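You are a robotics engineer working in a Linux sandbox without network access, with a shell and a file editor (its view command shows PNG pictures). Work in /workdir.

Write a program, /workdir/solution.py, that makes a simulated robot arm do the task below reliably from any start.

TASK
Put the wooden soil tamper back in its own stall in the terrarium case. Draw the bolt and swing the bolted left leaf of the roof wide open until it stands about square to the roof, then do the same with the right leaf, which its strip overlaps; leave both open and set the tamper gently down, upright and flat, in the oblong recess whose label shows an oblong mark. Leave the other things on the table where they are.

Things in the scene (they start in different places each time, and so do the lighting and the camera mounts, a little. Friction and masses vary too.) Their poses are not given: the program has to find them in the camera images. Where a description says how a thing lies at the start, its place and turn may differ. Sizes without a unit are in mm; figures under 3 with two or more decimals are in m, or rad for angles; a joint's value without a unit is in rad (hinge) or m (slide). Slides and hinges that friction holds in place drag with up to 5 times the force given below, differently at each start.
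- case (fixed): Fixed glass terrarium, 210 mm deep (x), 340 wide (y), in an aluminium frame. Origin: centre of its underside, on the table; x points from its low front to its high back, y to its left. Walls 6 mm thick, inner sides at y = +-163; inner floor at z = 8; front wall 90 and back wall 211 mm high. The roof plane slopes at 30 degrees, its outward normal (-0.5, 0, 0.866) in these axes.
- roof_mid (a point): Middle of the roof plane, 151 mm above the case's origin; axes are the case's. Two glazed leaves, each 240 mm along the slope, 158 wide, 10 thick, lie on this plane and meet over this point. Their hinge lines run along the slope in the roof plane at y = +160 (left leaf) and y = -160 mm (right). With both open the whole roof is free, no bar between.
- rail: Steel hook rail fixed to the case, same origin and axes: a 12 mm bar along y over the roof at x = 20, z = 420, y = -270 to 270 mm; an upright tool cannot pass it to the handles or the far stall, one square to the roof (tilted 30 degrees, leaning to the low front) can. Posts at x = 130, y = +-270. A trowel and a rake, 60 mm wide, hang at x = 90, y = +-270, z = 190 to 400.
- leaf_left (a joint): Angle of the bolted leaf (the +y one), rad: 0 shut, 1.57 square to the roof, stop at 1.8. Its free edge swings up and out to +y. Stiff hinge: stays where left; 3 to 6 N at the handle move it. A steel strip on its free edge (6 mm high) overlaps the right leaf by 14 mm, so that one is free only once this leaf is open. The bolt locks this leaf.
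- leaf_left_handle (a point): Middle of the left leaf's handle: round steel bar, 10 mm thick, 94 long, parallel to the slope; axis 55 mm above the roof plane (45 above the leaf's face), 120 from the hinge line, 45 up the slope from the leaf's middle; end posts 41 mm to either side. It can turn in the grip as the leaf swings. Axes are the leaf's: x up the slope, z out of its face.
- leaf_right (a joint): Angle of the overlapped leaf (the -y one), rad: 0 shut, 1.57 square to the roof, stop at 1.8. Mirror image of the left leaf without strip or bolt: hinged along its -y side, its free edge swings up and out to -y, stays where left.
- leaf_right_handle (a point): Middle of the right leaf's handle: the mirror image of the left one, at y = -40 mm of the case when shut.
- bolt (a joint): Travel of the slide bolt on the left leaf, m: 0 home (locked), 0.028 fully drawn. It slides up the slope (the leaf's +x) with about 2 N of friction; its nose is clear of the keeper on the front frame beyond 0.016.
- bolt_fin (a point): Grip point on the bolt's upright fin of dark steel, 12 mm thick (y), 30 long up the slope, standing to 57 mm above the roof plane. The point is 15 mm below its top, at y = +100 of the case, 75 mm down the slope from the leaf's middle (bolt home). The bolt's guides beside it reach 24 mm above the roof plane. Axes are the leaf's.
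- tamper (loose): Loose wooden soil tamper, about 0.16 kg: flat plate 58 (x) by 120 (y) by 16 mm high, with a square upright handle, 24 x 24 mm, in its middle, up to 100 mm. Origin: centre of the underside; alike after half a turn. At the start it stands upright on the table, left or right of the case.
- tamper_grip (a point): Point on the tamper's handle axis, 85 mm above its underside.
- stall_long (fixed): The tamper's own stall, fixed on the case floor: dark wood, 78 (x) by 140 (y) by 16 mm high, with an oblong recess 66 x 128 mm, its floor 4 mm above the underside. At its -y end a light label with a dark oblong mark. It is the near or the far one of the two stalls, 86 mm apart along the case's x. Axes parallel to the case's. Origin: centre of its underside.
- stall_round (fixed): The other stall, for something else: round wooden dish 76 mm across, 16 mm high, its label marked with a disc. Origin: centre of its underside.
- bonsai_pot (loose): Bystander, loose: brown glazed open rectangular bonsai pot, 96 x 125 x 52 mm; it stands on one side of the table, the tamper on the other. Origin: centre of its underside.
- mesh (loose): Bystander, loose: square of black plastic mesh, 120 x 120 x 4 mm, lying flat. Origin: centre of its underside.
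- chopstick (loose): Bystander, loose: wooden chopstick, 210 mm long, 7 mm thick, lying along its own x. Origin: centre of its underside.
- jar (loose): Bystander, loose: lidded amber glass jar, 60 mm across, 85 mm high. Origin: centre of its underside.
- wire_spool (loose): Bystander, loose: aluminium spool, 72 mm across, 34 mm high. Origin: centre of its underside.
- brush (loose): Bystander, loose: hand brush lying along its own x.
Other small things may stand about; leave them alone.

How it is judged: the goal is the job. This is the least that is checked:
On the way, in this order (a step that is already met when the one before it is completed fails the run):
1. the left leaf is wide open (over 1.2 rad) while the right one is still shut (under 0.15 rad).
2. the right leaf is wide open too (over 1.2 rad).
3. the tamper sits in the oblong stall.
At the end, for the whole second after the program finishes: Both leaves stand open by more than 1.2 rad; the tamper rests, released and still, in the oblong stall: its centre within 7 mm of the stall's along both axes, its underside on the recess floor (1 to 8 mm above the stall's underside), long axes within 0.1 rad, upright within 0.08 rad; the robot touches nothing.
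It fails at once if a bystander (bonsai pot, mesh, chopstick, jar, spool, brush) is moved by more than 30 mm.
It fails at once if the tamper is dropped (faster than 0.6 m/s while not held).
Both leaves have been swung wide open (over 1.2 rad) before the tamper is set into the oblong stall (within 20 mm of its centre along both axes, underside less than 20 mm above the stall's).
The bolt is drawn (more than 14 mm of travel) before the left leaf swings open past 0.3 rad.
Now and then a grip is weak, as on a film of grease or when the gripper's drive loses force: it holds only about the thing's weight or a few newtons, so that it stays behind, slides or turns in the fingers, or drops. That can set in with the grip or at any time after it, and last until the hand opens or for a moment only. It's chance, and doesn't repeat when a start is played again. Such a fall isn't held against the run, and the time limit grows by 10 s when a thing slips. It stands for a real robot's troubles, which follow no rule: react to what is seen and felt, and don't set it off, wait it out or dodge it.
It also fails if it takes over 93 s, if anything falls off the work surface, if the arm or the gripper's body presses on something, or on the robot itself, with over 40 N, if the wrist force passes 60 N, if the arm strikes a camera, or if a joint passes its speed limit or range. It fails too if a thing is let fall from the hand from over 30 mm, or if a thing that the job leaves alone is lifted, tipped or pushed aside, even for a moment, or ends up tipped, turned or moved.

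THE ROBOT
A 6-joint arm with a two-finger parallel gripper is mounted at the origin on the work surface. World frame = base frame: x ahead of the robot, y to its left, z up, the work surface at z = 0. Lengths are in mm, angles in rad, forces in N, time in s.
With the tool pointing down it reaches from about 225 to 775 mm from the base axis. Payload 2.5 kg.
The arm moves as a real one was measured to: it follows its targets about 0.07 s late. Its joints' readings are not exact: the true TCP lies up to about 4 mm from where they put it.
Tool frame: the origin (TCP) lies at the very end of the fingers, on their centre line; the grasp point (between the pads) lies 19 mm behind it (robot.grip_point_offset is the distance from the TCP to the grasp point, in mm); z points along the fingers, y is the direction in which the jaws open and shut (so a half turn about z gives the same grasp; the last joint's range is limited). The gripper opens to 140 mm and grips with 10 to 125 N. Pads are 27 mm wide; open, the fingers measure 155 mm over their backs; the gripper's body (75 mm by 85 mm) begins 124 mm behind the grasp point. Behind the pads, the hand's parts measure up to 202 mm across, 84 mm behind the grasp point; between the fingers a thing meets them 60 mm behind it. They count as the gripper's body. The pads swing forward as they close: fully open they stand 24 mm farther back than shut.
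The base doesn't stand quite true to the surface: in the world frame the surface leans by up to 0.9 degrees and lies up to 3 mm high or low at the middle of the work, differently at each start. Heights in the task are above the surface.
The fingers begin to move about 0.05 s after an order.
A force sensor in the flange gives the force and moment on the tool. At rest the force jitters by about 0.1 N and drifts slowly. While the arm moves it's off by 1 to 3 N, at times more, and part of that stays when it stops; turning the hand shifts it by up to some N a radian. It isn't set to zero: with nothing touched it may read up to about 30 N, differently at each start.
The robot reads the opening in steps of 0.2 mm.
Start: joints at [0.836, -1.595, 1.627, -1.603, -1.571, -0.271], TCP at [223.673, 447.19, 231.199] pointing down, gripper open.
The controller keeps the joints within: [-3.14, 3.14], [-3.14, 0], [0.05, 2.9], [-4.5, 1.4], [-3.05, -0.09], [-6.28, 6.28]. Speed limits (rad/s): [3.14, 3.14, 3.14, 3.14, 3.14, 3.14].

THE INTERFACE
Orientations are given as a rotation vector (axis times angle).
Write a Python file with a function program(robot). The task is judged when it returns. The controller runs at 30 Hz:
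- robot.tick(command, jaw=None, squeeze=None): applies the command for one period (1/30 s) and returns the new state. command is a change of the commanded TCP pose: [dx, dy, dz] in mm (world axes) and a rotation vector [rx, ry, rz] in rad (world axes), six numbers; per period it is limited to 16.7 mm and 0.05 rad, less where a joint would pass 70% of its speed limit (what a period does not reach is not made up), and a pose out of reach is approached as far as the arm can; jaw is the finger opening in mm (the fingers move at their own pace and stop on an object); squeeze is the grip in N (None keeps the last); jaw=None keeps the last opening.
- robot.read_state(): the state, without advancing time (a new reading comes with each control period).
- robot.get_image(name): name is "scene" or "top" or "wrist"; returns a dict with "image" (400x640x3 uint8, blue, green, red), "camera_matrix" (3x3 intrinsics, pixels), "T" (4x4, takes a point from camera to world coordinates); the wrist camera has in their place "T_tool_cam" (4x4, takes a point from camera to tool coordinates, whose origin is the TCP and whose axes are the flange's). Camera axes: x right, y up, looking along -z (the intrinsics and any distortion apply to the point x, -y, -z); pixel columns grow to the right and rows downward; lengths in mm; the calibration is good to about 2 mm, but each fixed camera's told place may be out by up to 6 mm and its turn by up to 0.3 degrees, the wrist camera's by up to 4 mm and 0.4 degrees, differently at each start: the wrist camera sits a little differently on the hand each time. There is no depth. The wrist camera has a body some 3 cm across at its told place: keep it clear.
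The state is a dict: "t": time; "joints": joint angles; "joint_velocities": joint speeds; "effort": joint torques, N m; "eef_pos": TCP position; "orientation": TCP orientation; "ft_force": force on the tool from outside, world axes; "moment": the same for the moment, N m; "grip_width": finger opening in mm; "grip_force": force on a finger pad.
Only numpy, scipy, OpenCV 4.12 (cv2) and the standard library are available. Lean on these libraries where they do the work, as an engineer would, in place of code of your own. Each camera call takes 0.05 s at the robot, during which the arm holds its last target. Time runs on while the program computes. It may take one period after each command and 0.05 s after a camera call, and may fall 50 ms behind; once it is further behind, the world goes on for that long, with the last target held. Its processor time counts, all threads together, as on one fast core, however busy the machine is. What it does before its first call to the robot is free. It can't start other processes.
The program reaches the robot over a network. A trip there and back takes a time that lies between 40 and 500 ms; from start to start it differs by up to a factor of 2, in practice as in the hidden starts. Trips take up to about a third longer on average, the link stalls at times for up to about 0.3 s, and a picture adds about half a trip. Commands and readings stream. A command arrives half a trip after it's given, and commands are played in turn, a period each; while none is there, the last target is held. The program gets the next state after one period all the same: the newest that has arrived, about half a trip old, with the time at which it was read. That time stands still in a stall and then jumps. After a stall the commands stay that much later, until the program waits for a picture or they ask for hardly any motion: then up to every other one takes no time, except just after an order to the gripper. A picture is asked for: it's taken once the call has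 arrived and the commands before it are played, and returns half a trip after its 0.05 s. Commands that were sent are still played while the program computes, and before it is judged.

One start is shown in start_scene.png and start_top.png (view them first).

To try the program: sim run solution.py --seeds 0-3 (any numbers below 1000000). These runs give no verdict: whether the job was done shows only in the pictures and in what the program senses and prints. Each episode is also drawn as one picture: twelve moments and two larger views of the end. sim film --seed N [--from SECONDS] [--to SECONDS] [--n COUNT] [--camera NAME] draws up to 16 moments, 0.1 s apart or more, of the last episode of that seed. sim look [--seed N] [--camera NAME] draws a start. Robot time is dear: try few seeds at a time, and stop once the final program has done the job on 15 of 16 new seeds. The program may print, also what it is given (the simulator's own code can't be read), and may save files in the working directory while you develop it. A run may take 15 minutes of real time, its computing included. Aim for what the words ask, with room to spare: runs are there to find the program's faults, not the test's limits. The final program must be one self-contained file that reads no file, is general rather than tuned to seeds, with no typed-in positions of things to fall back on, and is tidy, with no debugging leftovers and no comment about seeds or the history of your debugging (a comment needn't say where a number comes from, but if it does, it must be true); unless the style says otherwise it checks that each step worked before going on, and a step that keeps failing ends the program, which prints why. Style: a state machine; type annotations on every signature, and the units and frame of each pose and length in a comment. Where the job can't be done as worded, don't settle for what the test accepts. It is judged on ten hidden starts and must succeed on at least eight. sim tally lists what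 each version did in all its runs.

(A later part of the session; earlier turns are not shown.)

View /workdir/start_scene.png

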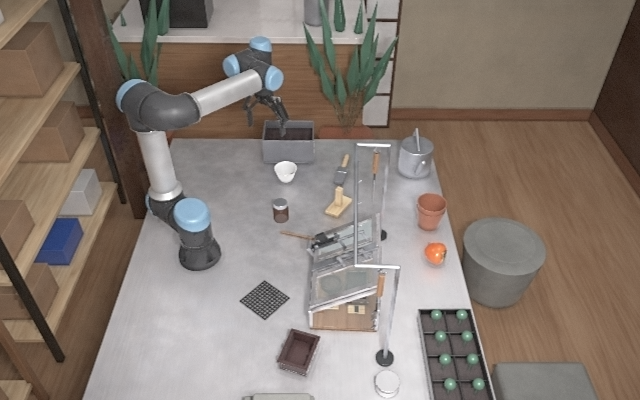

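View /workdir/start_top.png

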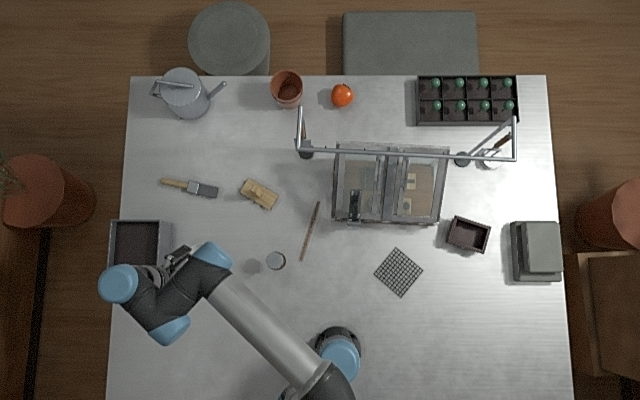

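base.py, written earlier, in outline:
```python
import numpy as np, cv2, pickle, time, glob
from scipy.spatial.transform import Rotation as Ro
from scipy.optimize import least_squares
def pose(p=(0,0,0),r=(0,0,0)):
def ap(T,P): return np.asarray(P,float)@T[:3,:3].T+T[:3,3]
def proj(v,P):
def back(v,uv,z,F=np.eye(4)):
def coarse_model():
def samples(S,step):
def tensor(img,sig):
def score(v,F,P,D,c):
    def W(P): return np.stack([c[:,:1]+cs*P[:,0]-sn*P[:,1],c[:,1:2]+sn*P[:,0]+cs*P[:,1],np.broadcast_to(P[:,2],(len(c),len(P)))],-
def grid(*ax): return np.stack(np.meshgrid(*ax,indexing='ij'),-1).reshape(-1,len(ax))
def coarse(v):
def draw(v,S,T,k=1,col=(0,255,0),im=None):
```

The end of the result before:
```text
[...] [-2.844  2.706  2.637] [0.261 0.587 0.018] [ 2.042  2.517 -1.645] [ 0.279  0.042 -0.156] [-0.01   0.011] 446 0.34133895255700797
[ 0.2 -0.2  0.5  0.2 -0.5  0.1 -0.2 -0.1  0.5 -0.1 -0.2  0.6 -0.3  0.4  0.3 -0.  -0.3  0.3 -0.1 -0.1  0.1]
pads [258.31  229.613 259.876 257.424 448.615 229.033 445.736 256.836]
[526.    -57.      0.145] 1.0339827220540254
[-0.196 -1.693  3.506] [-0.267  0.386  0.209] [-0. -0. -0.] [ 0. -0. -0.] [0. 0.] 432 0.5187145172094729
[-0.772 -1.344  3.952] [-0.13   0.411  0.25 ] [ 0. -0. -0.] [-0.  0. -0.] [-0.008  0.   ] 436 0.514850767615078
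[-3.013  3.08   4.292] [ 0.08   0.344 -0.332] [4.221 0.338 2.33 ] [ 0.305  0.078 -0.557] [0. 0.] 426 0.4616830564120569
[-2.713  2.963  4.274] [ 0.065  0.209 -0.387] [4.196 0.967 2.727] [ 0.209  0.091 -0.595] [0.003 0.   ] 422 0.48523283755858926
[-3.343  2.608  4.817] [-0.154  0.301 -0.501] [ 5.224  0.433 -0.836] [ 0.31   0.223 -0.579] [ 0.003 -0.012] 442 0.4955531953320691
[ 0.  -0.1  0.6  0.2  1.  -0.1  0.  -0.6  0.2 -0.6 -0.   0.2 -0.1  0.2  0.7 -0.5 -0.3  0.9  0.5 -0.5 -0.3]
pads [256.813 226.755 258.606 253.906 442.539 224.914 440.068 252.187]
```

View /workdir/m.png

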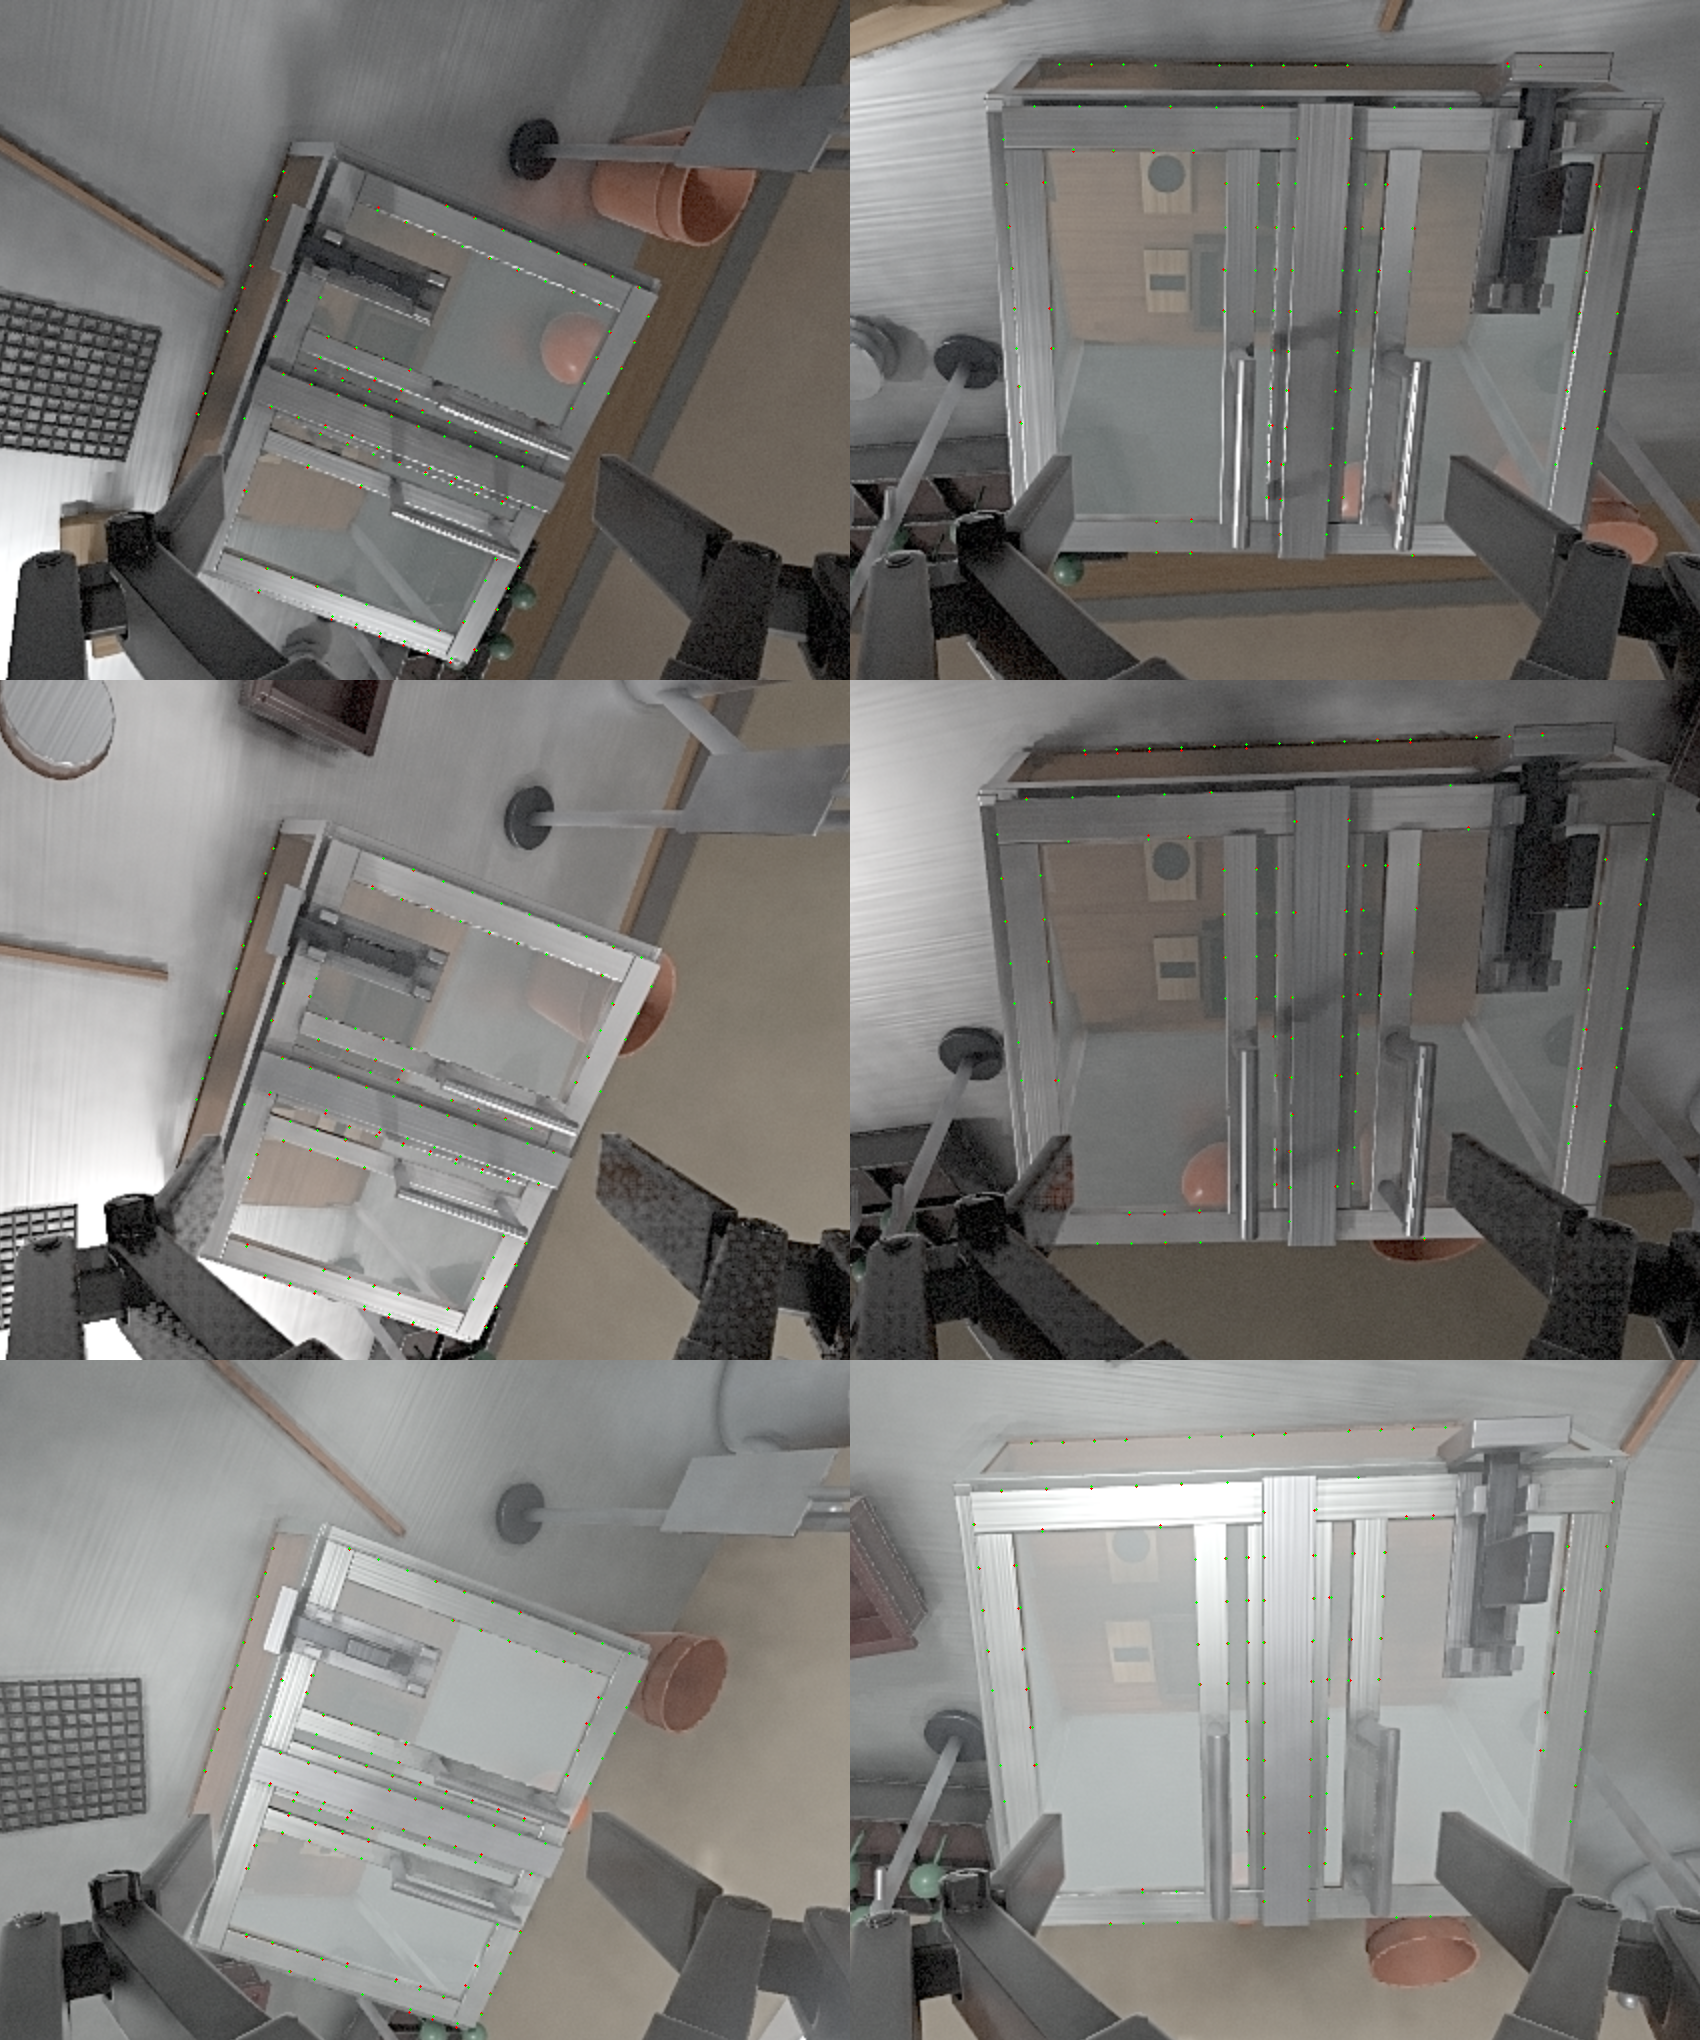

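```bash
cd /workdir; mkdir -p lk; for s in $(seq 10 49); do f=$(sim look --seed $s --camera top | awk '{print $2}'); mv $f lk/top_$s.png; done; python3 - <<'E'
import cv2,numpy as np
ims=[cv2.imread('lk/top_%d.png'%s)[90:300,130:560] for s in range(10,50)]
cv2.imwrite('m.png',np.vstack([np.hstack(ims[i:i+4]) for i in range(0,40,4)]))
E
```

View /workdir/m.png

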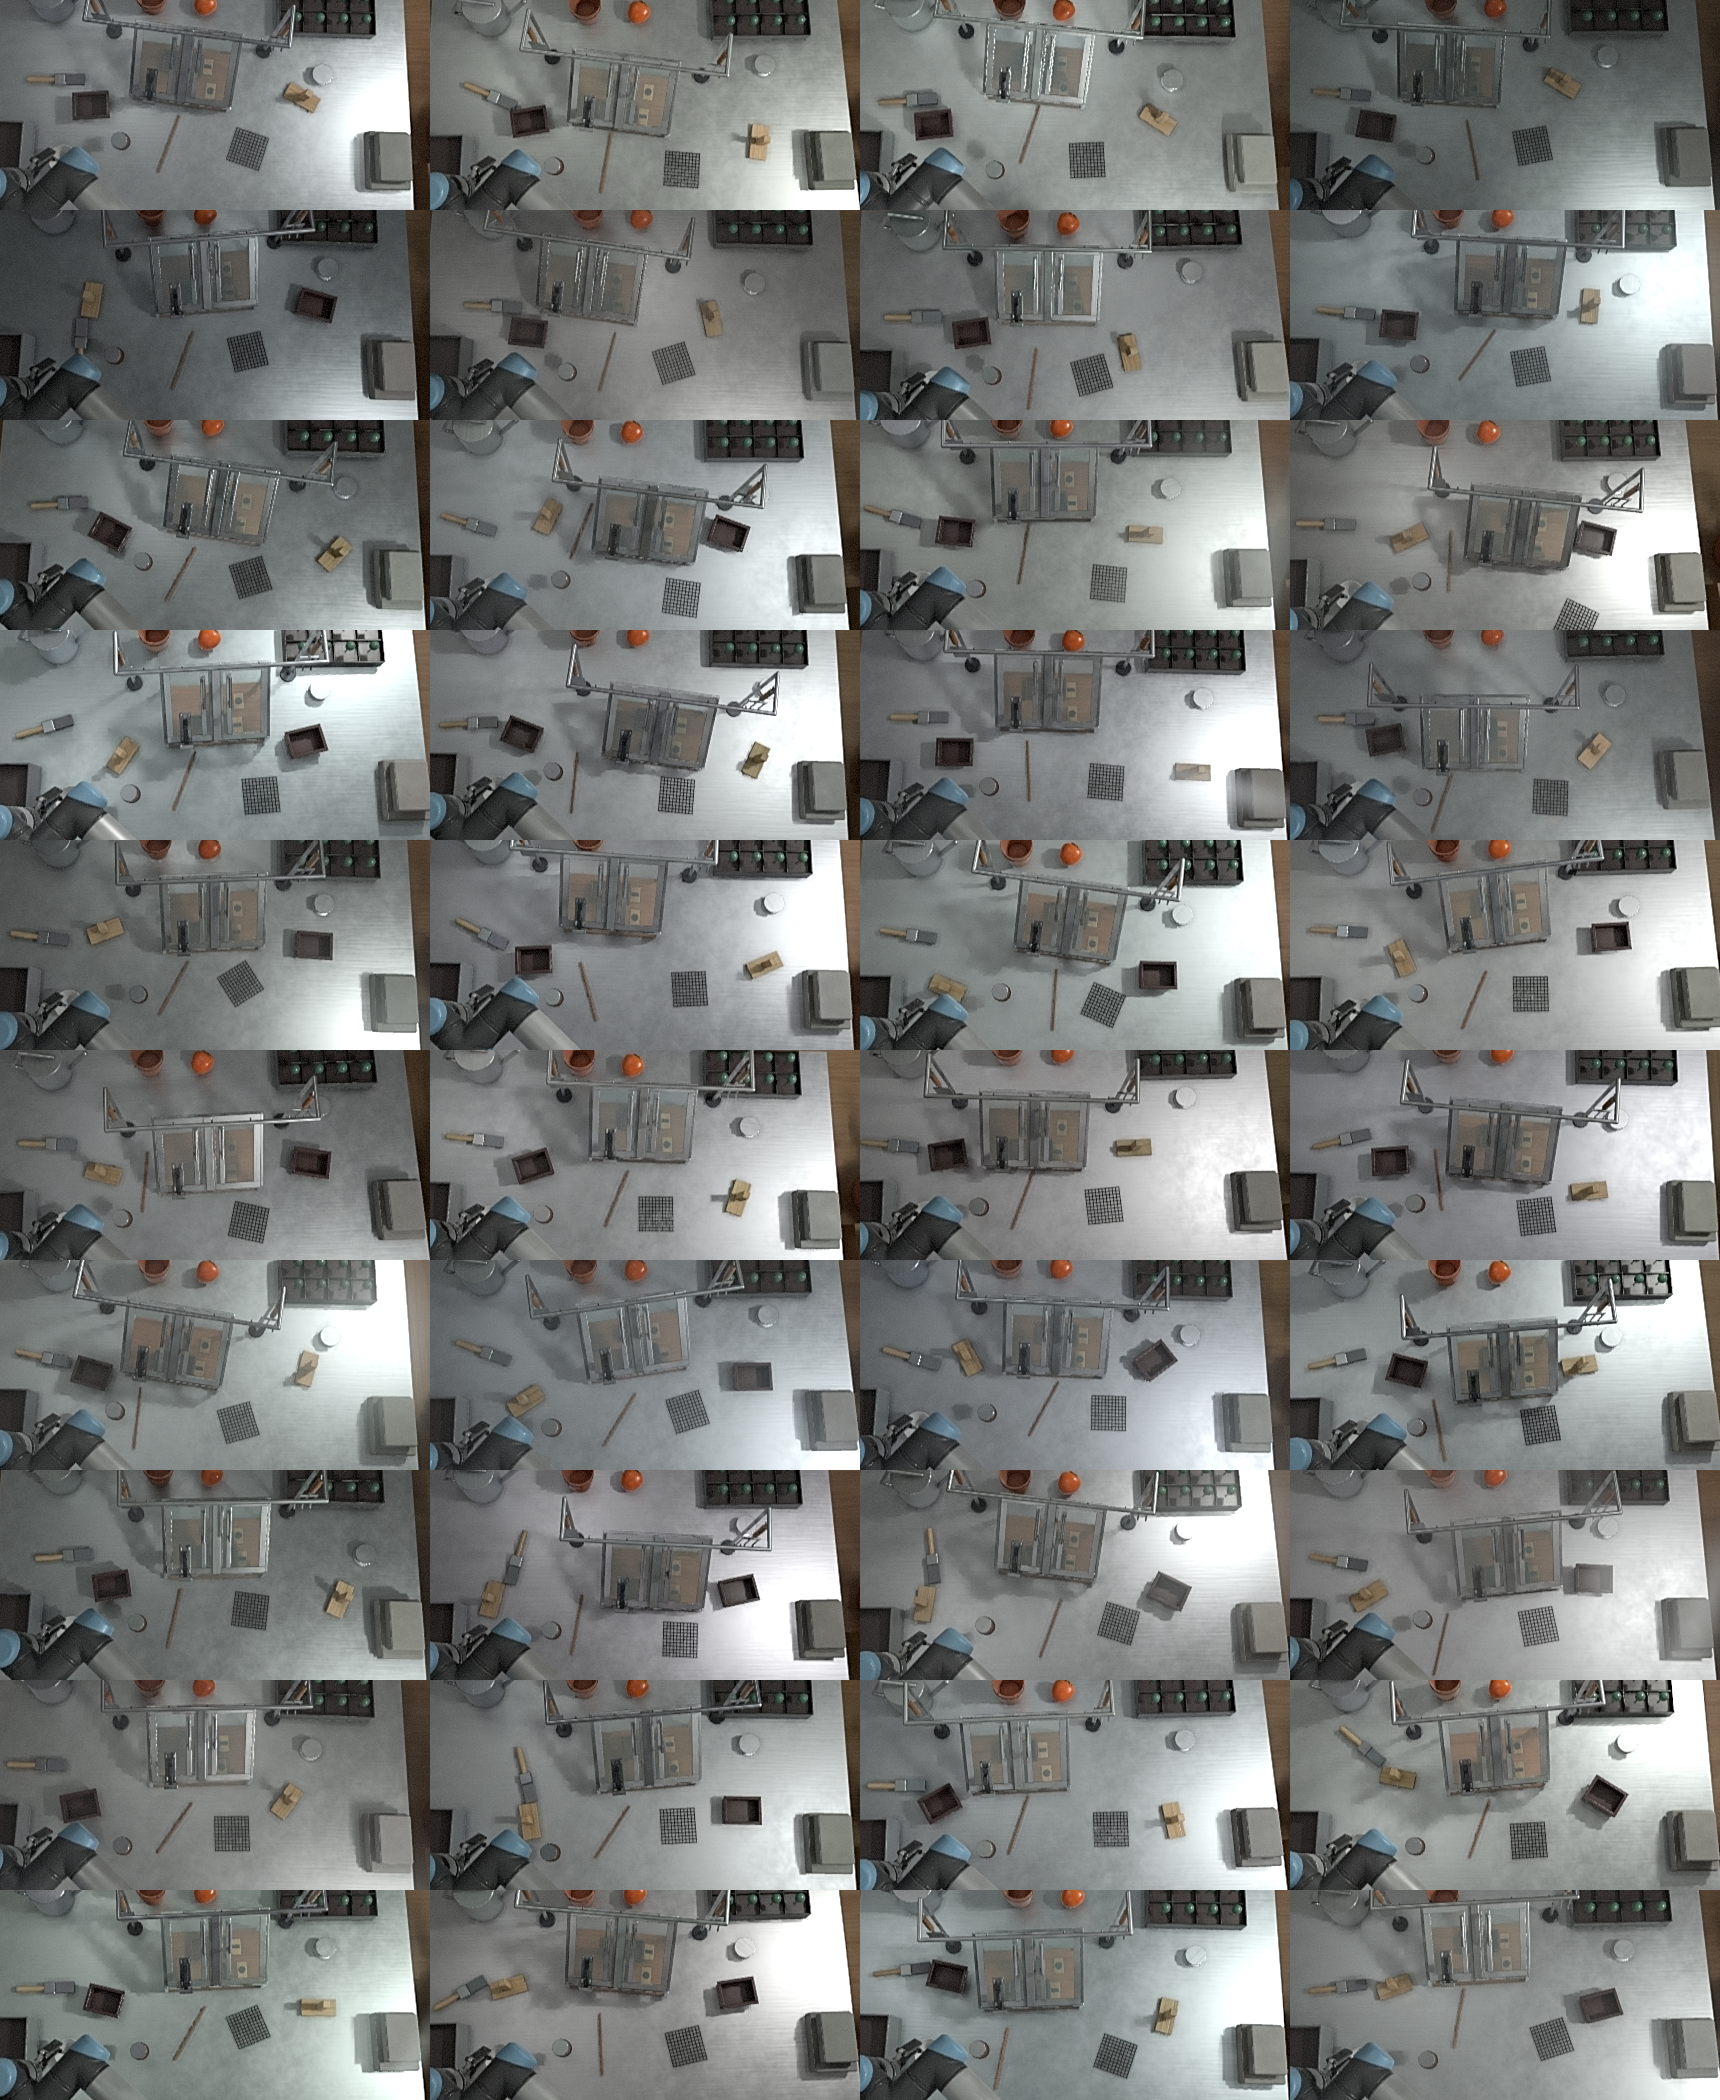

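```bash
cd /workdir; cat > solution.py <<'E'
"""Open the terrarium's two roof leaves and set the soil tamper into its oblong stall.

Units: mm, rad, N, s; picture coordinates in pixels (column, row).
A Pose is a 4x4 matrix that takes points from the frame it describes to its parent frame,
which is the world unless a comment says otherwise. Frames:
  world   the robot's base; z up
  case    centre of the case's underside; x to its back, y to its left, z up
  roof    middle of the roof plane; x up the slope, y as the case's, z out of the roof
  leaf    the roof frame, carried along by a leaf as it swings
  tool    the TCP; z along the fingers, y along the jaws' travel, camera on the +x side
  tamper, stall   centre of the underside; y along the long side, z up
"""
from __future__ import annotations

from dataclasses import dataclass
from enum import Enum, auto
from typing import Any, Callable, Sequence

import cv2
import numpy as np
from scipy.optimize import least_squares
from scipy.spatial import cKDTree
from scipy.spatial.transform import Rotation

Array = np.ndarray
Pose = np.ndarray
Vector = Sequence[float] | np.ndarray

cv2.setNumThreads(1)


# ---------------------------------------------------------------- geometry

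def pose(shift: Vector = (0, 0, 0), turn: Vector = (0, 0, 0)) -> Pose:
    """Pose from a shift (mm) and a rotation vector (rad), both in the parent frame."""
    result = np.eye(4)
    result[:3, :3] = cv2.Rodrigues(np.asarray(turn, float))[0]
    result[:3, 3] = shift
    return result


def flat_pose(x: float, y: float, yaw: float) -> Pose:
    """Pose on the parent's z = 0 plane (mm, mm, rad)."""
    return pose((x, y, 0), (0, 0, yaw))


def apply(frame: Pose, points: Any) -> Array:
    """Points (..., 3; mm) of a frame, in its parent frame."""
    return np.asarray(points, float) @ frame[:3, :3].T + frame[:3, 3]


def turn_between(start: Pose, end: Pose) -> Array:
    """Rotation vector (rad, parent axes) from one orientation to another."""
    return Rotation.from_matrix(end[:3, :3] @ start[:3, :3].T).as_rotvec()


def yaw_of(frame: Pose) -> float:
    """Heading (rad) of a frame's x axis in its parent frame."""
    return float(np.arctan2(frame[1, 0], frame[0, 0]))


def grid(*axes: Vector) -> Array:
    """Every combination of the axes' values, one to a row."""
    return np.stack(np.meshgrid(*axes, indexing="ij"), -1).reshape(-1, len(axes))


def around(reach: float, step: float) -> Array:
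    """Values from -reach to reach, in the arguments' unit."""
    return np.arange(-reach, reach + step / 2, step)


def sample(segments: Any, step: float) -> tuple[Array, Array]:
    """Points about `step` mm apart on segments (n, 2, 3; mm), and their unit directions."""
    points, directions = [], []
    for start, end in np.asarray(segments, float):
        length = np.linalg.norm(end - start)
        count = max(1, round(length / step))
        points.append(start + np.outer((np.arange(count) + 0.5) / count, end - start))
        directions.append(np.tile((end - start) / length, (count, 1)))
    return np.vstack(points), np.vstack(directions)


def rectangle(half_x: float, half_y: float, z: float) -> Array:
    """The four sides (mm) of a level rectangle centred on the z axis."""
    corners = np.array([(1, 1, 1), (1, -1, 1), (-1, -1, 1), (-1, 1, 1)]) * (half_x, half_y, z)
    return np.stack([corners, np.roll(corners, -1, 0)], 1)


# ---------------------------------------------------------------- the things

LEFT, RIGHT = 1, -1                               # sign of a leaf's y
ROOF = pose((0, 0, 151), (0, -np.pi / 6, 0))      # roof frame in the case frame
DOWN = pose(turn=(0, np.pi, 0))                   # tool along -z of its parent, camera on the -x side
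HINGE_Y = 160.0                                   # mm, roof frame
HANDLE = np.array([45.0, 40.0, 55.0])             # mm, leaf frame; y is mirrored for the right leaf
SQUARE = np.pi / 2                                # rad, leaf angle aimed for


def leaf_pose(side: int, angle: float) -> Pose:
    """Leaf frame in the roof frame at a leaf angle (rad)."""
    hinge = np.array([0, side * HINGE_Y, 0])
    return pose(hinge, (-side * angle, 0, 0)) @ pose(-hinge)


def rail_segments() -> Array:
    """Axes of the rail, its arms and its posts (mm, case frame)."""
    segments = [[(20, -270, 420), (20, 270, 420)]]
    for y in (-270, 270):
        segments += [[(20, y, 420), (130, y, 420)], [(130, y, 420), (130, y, 20)]]
    return np.array(segments, float)


def obstacle_points() -> Array:
    """Points (mm, case frame) on the case, its open leaves, the rail and the hanging tools."""
    segments = list(rail_segments())
    for side in (LEFT, RIGHT):
        leaf = [[(-120, side * y, 10), (120, side * y, 10)] for y in range(-14, 161, 14)]
        leaf += [[(-2, side * 40, z), (92, side * 40, z)] for z in (30, 45, 60)]
        if side == LEFT:
            leaf += [[(-125, 100, 22), (-20, 100, 22)], [(-90, 100, 57), (-30, 100, 57)]]
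        segments += list(apply(ROOF @ leaf_pose(side, SQUARE), leaf))
        segments += [[(90, side * y, 190), (90, side * y, 400)] for y in (240, 270, 300)]
        segments += [[(x, side * 170, 0), (x, side * 170, 151 + 0.577 * x)] for x in range(-105, 106, 15)]
    for x, top in ((-105, 90), (105, 211)):
        segments += [[(x, -170, z), (x, 170, z)] for z in range(top, 0, -20)]
    segments += list(apply(ROOF, [[(-135, 80, 32), (-135, 125, 32)]]))
    return sample(segments, 12)[0]


# ---------------------------------------------------------------- the arm's kinematics

# Link lengths (mm) of a UR5e; the last runs from the wrist to the TCP.
SHOULDER, UPPER_ARM, FOREARM, WRIST_1, WRIST_2, TOOL = 162.5, 425.0, 392.2, 133.3, 99.7, 343.4
JOINT_LOW = np.array([-3.14, -3.14, 0.05, -4.5, -3.05])      # rad, the first five joints
JOINT_HIGH = np.array([3.14, 0.0, 2.9, 1.4, -0.09])


def arm_shape(tool: Pose) -> tuple[Array, Array] | None:
    """Joint angles (rad) and link ends from elbow to wrist (mm, world); None if out of reach."""
    along = tool[:3, 2]
    wrist = tool[:3, 3] - TOOL * along
    radius = np.hypot(wrist[0], wrist[1])
    if radius < WRIST_1 + 20:
        return None
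    base = np.arctan2(wrist[1], wrist[0]) - np.arcsin(WRIST_1 / radius)
    out, across = np.array([np.cos(base), np.sin(base), 0]), np.array([-np.sin(base), np.cos(base), 0])
    link = np.cross(across, along)
    link /= np.linalg.norm(link)
    inner = wrist + WRIST_2 * link
    r, h = inner @ out, inner[2] - SHOULDER
    cosine = (r * r + h * h - UPPER_ARM ** 2 - FOREARM ** 2) / (2 * UPPER_ARM * FOREARM)
    if abs(cosine) > 1:
        return None
    elbow = np.arccos(cosine)
    lift = -np.arctan2(h, r) - np.arctan2(FOREARM * np.sin(elbow), UPPER_ARM + FOREARM * cosine)
    bend = np.arctan2(-link[2], -link @ out) - np.pi / 2 - lift - elbow
    joints = np.array([base, lift, elbow, (bend + 4.7) % (2 * np.pi) - 4.7, -np.arccos(across @ along),
                       np.arctan2(across @ tool[:3, 0], -across @ tool[:3, 1])])
    if np.any(joints[:5] < JOINT_LOW + 0.1) or np.any(joints[:5] > JOINT_HIGH - 0.1):
        return None
    knee = UPPER_ARM * np.cos(lift) * out + (0, 0, SHOULDER - UPPER_ARM * np.sin(lift))
    return joints, np.array([knee, inner - WRIST_1 * across, inner, wrist])


# Balls (x, y, z, radius; mm, tool frame) that cover the hand, a third open, and its camera.
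HAND_BALLS = np.array(
    [(0, s * y, z, r) for s in (1, -1) for y, z, r in ((24, -12, 16), (26, -40, 16), (40, -70, 22),
                                                       (50, -100, 22), (48, -130, 22), (30, -160, 24))]
    + [(0, 0, z, 45) for z in range(-170, -340, -30)] + [(76, -25, -226, 28)], float)


def clearance(tool: Pose, obstacles: cKDTree) -> float:
    """Least gap (mm) between the robot at a tool pose and the obstacles; -inf if out of reach."""
    shape = arm_shape(tool)
    if shape is None:
        return -np.inf
    links = sample(np.stack([shape[1][:-1], shape[1][1:]], 1), 40)[0]
    centres = np.vstack([apply(tool, HAND_BALLS[:, :3]), links, shape[1]])
    radii = np.concatenate([HAND_BALLS[:, 3], np.full(len(links) + 4, 62.0)])
    return float(np.min(obstacles.query(centres)[0] - radii))


# ---------------------------------------------------------------- pictures

@dataclass
class View:
    """A picture and where it was taken from."""
    image: Array            # blue, green, red
    intrinsics: Array       # pixels
    camera: Pose            # camera frame in the world

    def project(self, points: Array) -> Array:
        """Pixels of world points (..., 3; mm)."""
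        local = (points - self.camera[:3, 3]) @ self.camera[:3, :3]
        ray = local[..., :2] / local[..., 2:] * (-1, 1)
        return ray * np.diag(self.intrinsics)[:2] + self.intrinsics[:2, 2]

    def on_level(self, pixel: Vector, z: float) -> Array:
        """World point (mm) at height z (mm) that a pixel shows."""
        ray = self.camera[:3, :3] @ (np.linalg.solve(self.intrinsics, [*pixel, 1]) * (1, -1, -1))
        return self.camera[:3, 3] + ray * (z - self.camera[2, 3]) / ray[2]


def lookup(image: Array, pixels: Array) -> Array:
    """Interpolated values of an image at pixels (rows, columns, 2); zero outside it."""
    return cv2.remap(image, pixels.astype(np.float32), None, cv2.INTER_LINEAR)


def placed(points: Array, places: Array) -> Array:
    """Points (n, 3; mm) moved to each place (m, 3: x mm, y mm, yaw rad); shape (m, n, 3)."""
    cos, sin = np.cos(places[:, 2:]), np.sin(places[:, 2:])
    x, y, z = points.T
    return np.stack(np.broadcast_arrays(places[:, :1] + cos * x - sin * y,
                                        places[:, 1:2] + sin * x + cos * y, z), -1)


def best_place(score: Callable[[Array], Array], places: Array) -> tuple[Array, float]:
    """The row of `places` with the highest score, and that score."""
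    scores = np.concatenate([score(part) for part in np.array_split(places, len(places) // 400 + 1)])
    return places[np.argmax(scores)], float(scores.max())


def wood_map(image: Array) -> Array:
    """0 to 1 for each pixel: how much it has the yellow of light wood."""
    blue, green, red = cv2.split(np.log(cv2.GaussianBlur(image, (0, 0), 0.8).astype(np.float32) + 10))
    yellow = (red + green) / 2 - blue
    return np.clip((yellow - 0.12) / 0.15, 0, 1) * np.clip((0.42 - (red - green)) / 0.1, 0, 1)


def tamper_silhouette_score(view: View, wood: Array, places: Array) -> Array:
    """Wood inside less wood just outside the outline of an upright tamper at each place (world)."""
    inside = np.vstack([grid(around(24, 12), around(54, 12), [16]), grid([0], [0], range(30, 100, 10))])
    outside = sample(rectangle(39, 70, 8), 12)[0]
    within, without = (lookup(wood, view.project(placed(p, places))).mean(1) for p in (inside, outside))
    return within - without


def find_tamper_roughly(view: View, case: Pose) -> tuple[Pose, float]:
    """Pose of the upright tamper on the table, from a fixed camera, and its score (at most 1)."""
    wood = wood_map(view.image)
    cores = cv2.morphologyEx((wood > 0.5).astype(np.uint8), cv2.MORPH_OPEN, np.ones((7, 7), np.uint8))
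    starts = []
    for centre in cv2.connectedComponentsWithStats(cores)[3][1:]:
        point = view.on_level(centre, 16)
        local = apply(np.linalg.inv(case), point)
        if np.hypot(*point[:2]) < 850 and (abs(local[0]) > 110 or abs(local[1]) > 175):
            starts.append((*point[:2], 0))
    if not starts:
        return np.eye(4), 0.0

    def score(places: Array) -> Array:
        return tamper_silhouette_score(view, wood, places)

    offsets = grid(around(24, 8), around(24, 8), np.arange(0, np.pi, np.pi / 16))
    place = best_place(score, (np.array(starts)[:, None] + offsets).reshape(-1, 3))[0]
    place, value = best_place(score, place + grid(around(6, 2), around(6, 2), around(0.16, 0.04)))
    return flat_pose(*place), value
E
cat > t3.py <<'E'
import solution as S, base as B, kin
from base import *
from scipy.spatial import cKDTree
D=pickle.load(open(sorted(glob.glob('d/p2*'))[0],'rb'))
for v in D['w']: print(v['s']['joints'],S.arm_shape(v['tool'])[0])
import os
R={}
o=[]
for s in range(10,50):
    v=dict(D['top']);v['image']=cv2.imread('lk/top_%d.png'%s);c,sc=coarse(v);C=S.flat_pose(*c)
    V=S.View(v['image'],v['camera_matrix'],v['T']);t=time.time();T,q=S.find_tamper_roughly(V,C);t=time.time()-t
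    R[s]=(C,T);tree=cKDTree(S.apply(C,S.obstacle_points()));L=np.linalg.inv(C)@T
    cl=[[S.clearance(T@S.flat_pose(0,0,f)@pose((0,0,72),(0,-np.radians(a),0))@S.DOWN@pose((0,0,19)),tree) for a in (22,30,38)] for f in (0,np.pi)]
    print(s,c,round(sc,2),T[:2,3].round(),L[:2,3].round(),round(S.yaw_of(L)*57.3),round(q,2),round(t,2),np.array(cl).round().ravel())
    im=draw(v,S.rectangle(29,60,16),T);o.append(draw(v,coarse_model(),C,im=im)[60:270,130:560])
cv2.imwrite('m.png',np.vstack([np.hstack(o[i:i+4]) for i in range(0,40,4)]))
pickle.dump(R,open('d/looks.pk','wb'))
C=S.flat_pose(560,0,0);tree=cKDTree(S.apply(C,S.obstacle_points()))
for x in(-43,43): print([round(S.clearance(C@pose((x,0,12+72),(0,-np.radians(a),0))@S.DOWN@pose((0,0,19)),tree)) for a in (0,10,15,22,30,38,45)])
E
python3 t3.py
```

View /workdir/m.png

```text
[ 0.836 -1.594  1.627 -1.603 -1.571 -0.271] [ 0.837 -1.594  1.626 -1.603 -1.571  0.27 ]
[-0.63  -2.185  2.087 -1.938 -1.32  -2.402] [-0.627 -2.183  2.086 -1.009 -1.321  2.399]
[-0.657 -2.069  2.099 -2.059 -1.308 -3.627] [-0.654 -2.067  2.098 -1.143 -1.309 -2.659]
[-0.328 -2.013  2.281 -2.352 -1.462 -3.331] [-0.325 -2.012  2.28  -1.325 -1.464 -2.954]
[-0.64  -1.824  2.016 -2.225 -1.315 -3.611] [-0.638 -1.822  2.014 -1.3   -1.316 -2.674]
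[-0.484 -1.71   1.845 -2.034 -1.445 -3.495] [-0.482 -1.708  1.844 -1.379 -1.446 -2.79 ]
10 [610.     51.     -0.115] 0.51 [ 560. -361.] [  -3. -415.] 157 0.85 0.04 [60. 67. 82. 96. 79. 67.]
11 [535.     27.     -0.115] 0.47 [ 401. -451.] [ -78. -490.] 83 0.92 0.02 [240. 247. 253.  80.  42.   4.]
12 [634.    72.    -0.09] 0.48 [ 480. -348.] [-115. -432.] 156 0.88 0.02 [120. 122. 122. 136. 132. 137.]
13 [619.    129.     -0.045] 0.48 [ 609. -262.] [   8. -391.] 153 0.86 0.02 [50. 57. 65. 76. 56. 40.]
14 [631.   -15.     0.12] 0.49 [573. 375.] [-11. 394.] 79 0.93 0.05 [ 10.  -1. -34.  37.  65.  89.]
15 [610.    129.     -0.125] 0.47 [ 517. -289.] [ -41. -426.] 106 0.74 0.03 [145. 154. 163.  53.  24. -13.]
16 [595.     42.      0.015] 0.47 [ 398. -244.] [-202. -283.] 100 0.94 0.02 [109. 112. 112.   7.  -7.  -2.]
17 [625.   -60.    -0.03] 0.49 [0. 0.] [-627.   41.] 2 0.0 0.01 [-inf 186. 209. -inf 262. 221.]
18 [571.    -57.     -0.115] 0.45 [ 431. -469.] [ -92. -425.] 54 0.91 0.02 [219. 222. 222.  25.  11. -24.]
19 [508.    -54.     -0.105] 0.45 [549. 280.] [  6. 337.] 71 0.74 0.02 [-10. -36. -38. -38. -19.   1.]
20 [637.    54.     0.03] 0.55 [0. 0.] [-638.  -35.] -2 0.0 0.01 [-inf 256. 241. -inf 274. 234.]
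21 [ 493.   -102.     -0.09] 0.52 [475. 272.] [-52. 371.] 32 0.72 0.02 [ 28.  22.  33. -47. -43. -44.]
22 [601.   -51.     0.09] 0.51 [447. 258.] [-126.  322.] 53 0.79 0.02 [-6.  6.  2. 62. 35. 30.]
23 [523.    -90.     -0.125] 0.47 [ 440. -441.] [ -38. -358.] 70 0.8 0.02 [125. 135. 144. -18. -47. -56.]
24 [640.    39.    -0.01] 0.54 [837. 161.] [196. 124.] 48 0.14 0.02 [ -1. -23. -33. -inf -inf -inf]
25 [502.     51.      0.015] 0.48 [ 472. -368.] [ -36. -418.] 46 0.69 0.02 [180. 193. 197. -10. -47. -49.]
26 [598.    -42.      0.075] 0.5 [571. 329.] [  0. 372.] 16 0.9 0.02 [ 14.   1.  -5. -50. -48. -58.]
27 [664.     60.     -0.055] 0.57 [ 459. -470.] [-176. -541.] 30 0.74 0.02 [329. 338. 341. 159. 129. 104.]
28 [583.    -30.     -0.125] 0.5 [367. 376.] [-265.  376.] 167 0.77 0.02 [ 65.  40.  10. 144. 160. 177.]
29 [622.    -15.      0.155] 0.47 [473. 299.] [-99. 333.] 104 0.89 0.02 [ -2. -30. -43. 100. 122. 128.]
30 [505.    -27.      0.075] 0.52 [455. 328.] [-24. 357.] 164 0.9 0.05 [-50. -56. -59.  35.  34.  33.]
31 [607. -36.  -0.] 0.54 [ 379. -376.] [-228. -340.] 70 0.87 0.03 [186. 185. 184.   0.  -6. -14.]
32 [571.    84.    -0.01] 0.5 [ 554. -262.] [ -13. -347.] 3 0.8 0.02 [ 87.  82.  83. -35. -55. -40.]
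33 [538.   -39.    -0.07] 0.48 [ 403. -346.] [-113. -315.] 9 0.8 0.03 [ 80.  84.  89.  -8. -18. -46.]
34 [556.     78.     -0.145] 0.47 [657.  57.] [103.  -6.] 67 0.0 0.02 [-25. -41. -57. -51. -48. -34.]
35 [592.   -15.     0.18] 0.43 [392. 353.] [-131.  398.] 26 0.65 0.03 [ 84.  95. 106.  30.   6.   5.]
36 [583.    15.    -0.02] 0.47 [547. 317.] [-42. 301.] 118 0.83 0.02 [-39. -48. -38.  46.  67.  84.]
37 [514.  -45.    0.1] 0.49 [ 528. -313.] [ -13. -268.] 3 0.78 0.02 [ 15.  28.  26. -56. -40. -45.]
38 [619.    -51.      0.055] 0.58 [ 448. -492.] [-195. -431.] 55 0.85 0.02 [252. 251. 251.  68.  28. -12.]
39 [508.    -81.     -0.045] 0.51 [431. 471.] [-102.  548.] 81 0.89 0.03 [ 54.  15. -23. 165. 181. 188.]
40 [616.    36.    -0.09] 0.51 [416. 461.] [-237.  405.] 93 0.83 0.02 [ 63.  46.  37. 174. 187. 190.]
41 [562.    -60.      0.135] 0.46 [445. 411.] [-53. 483.] 26 0.95 0.02 [71. 52. 44. 39. 38. 39.]
42 [625.    -3.     0.03] 0.52 [ 472. -303.] [-162. -296.] 52 0.87 0.02 [116. 115. 114. -20. -29. -38.]
43 [613.   -54.     0.12] 0.48 [394. 337.] [-171.  415.] 94 0.95 0.02 [ 67.  40.  11. 178. 196. 205.]
44 [598.   144.     0.07] 0.54 [ 407. -396.] [-228. -525.] 97 0.84 0.02 [340. 347. 346. 151. 118.  92.]
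45 [613.    -18.      0.135] 0.51 [544. 316.] [-24. 340.] 161 0.97 0.02 [-60. -45. -55.  41.  38.  40.]
46 [640.    -48.      0.055] 0.53 [ 486. -415.] [-174. -358.] -3 0.79 0.02 [128. 133. 138.  66.  41.  21.]
47 [637.    36.    -0.06] 0.51 [544. 419.] [-116.  377.] 22 0.97 0.02 [ 43.  40.  51. -20. -42. -inf]
48 [577.     99.      0.065] 0.52 [ 457. -373.] [-151. -463.] 73 0.76 0.02 [271. 275. 274.  80.  39.  -3.]
49 [673.    48.     0.09] 0.48 [548. 330.] [-99. 292.] 13 0.85 0.02 [  6.  14.  23.  -2. -40. -29.]
[2, 44, 43, 38, 31, 24, 18]
[-49, -25, 3, 43, 43, 42, 42]
```

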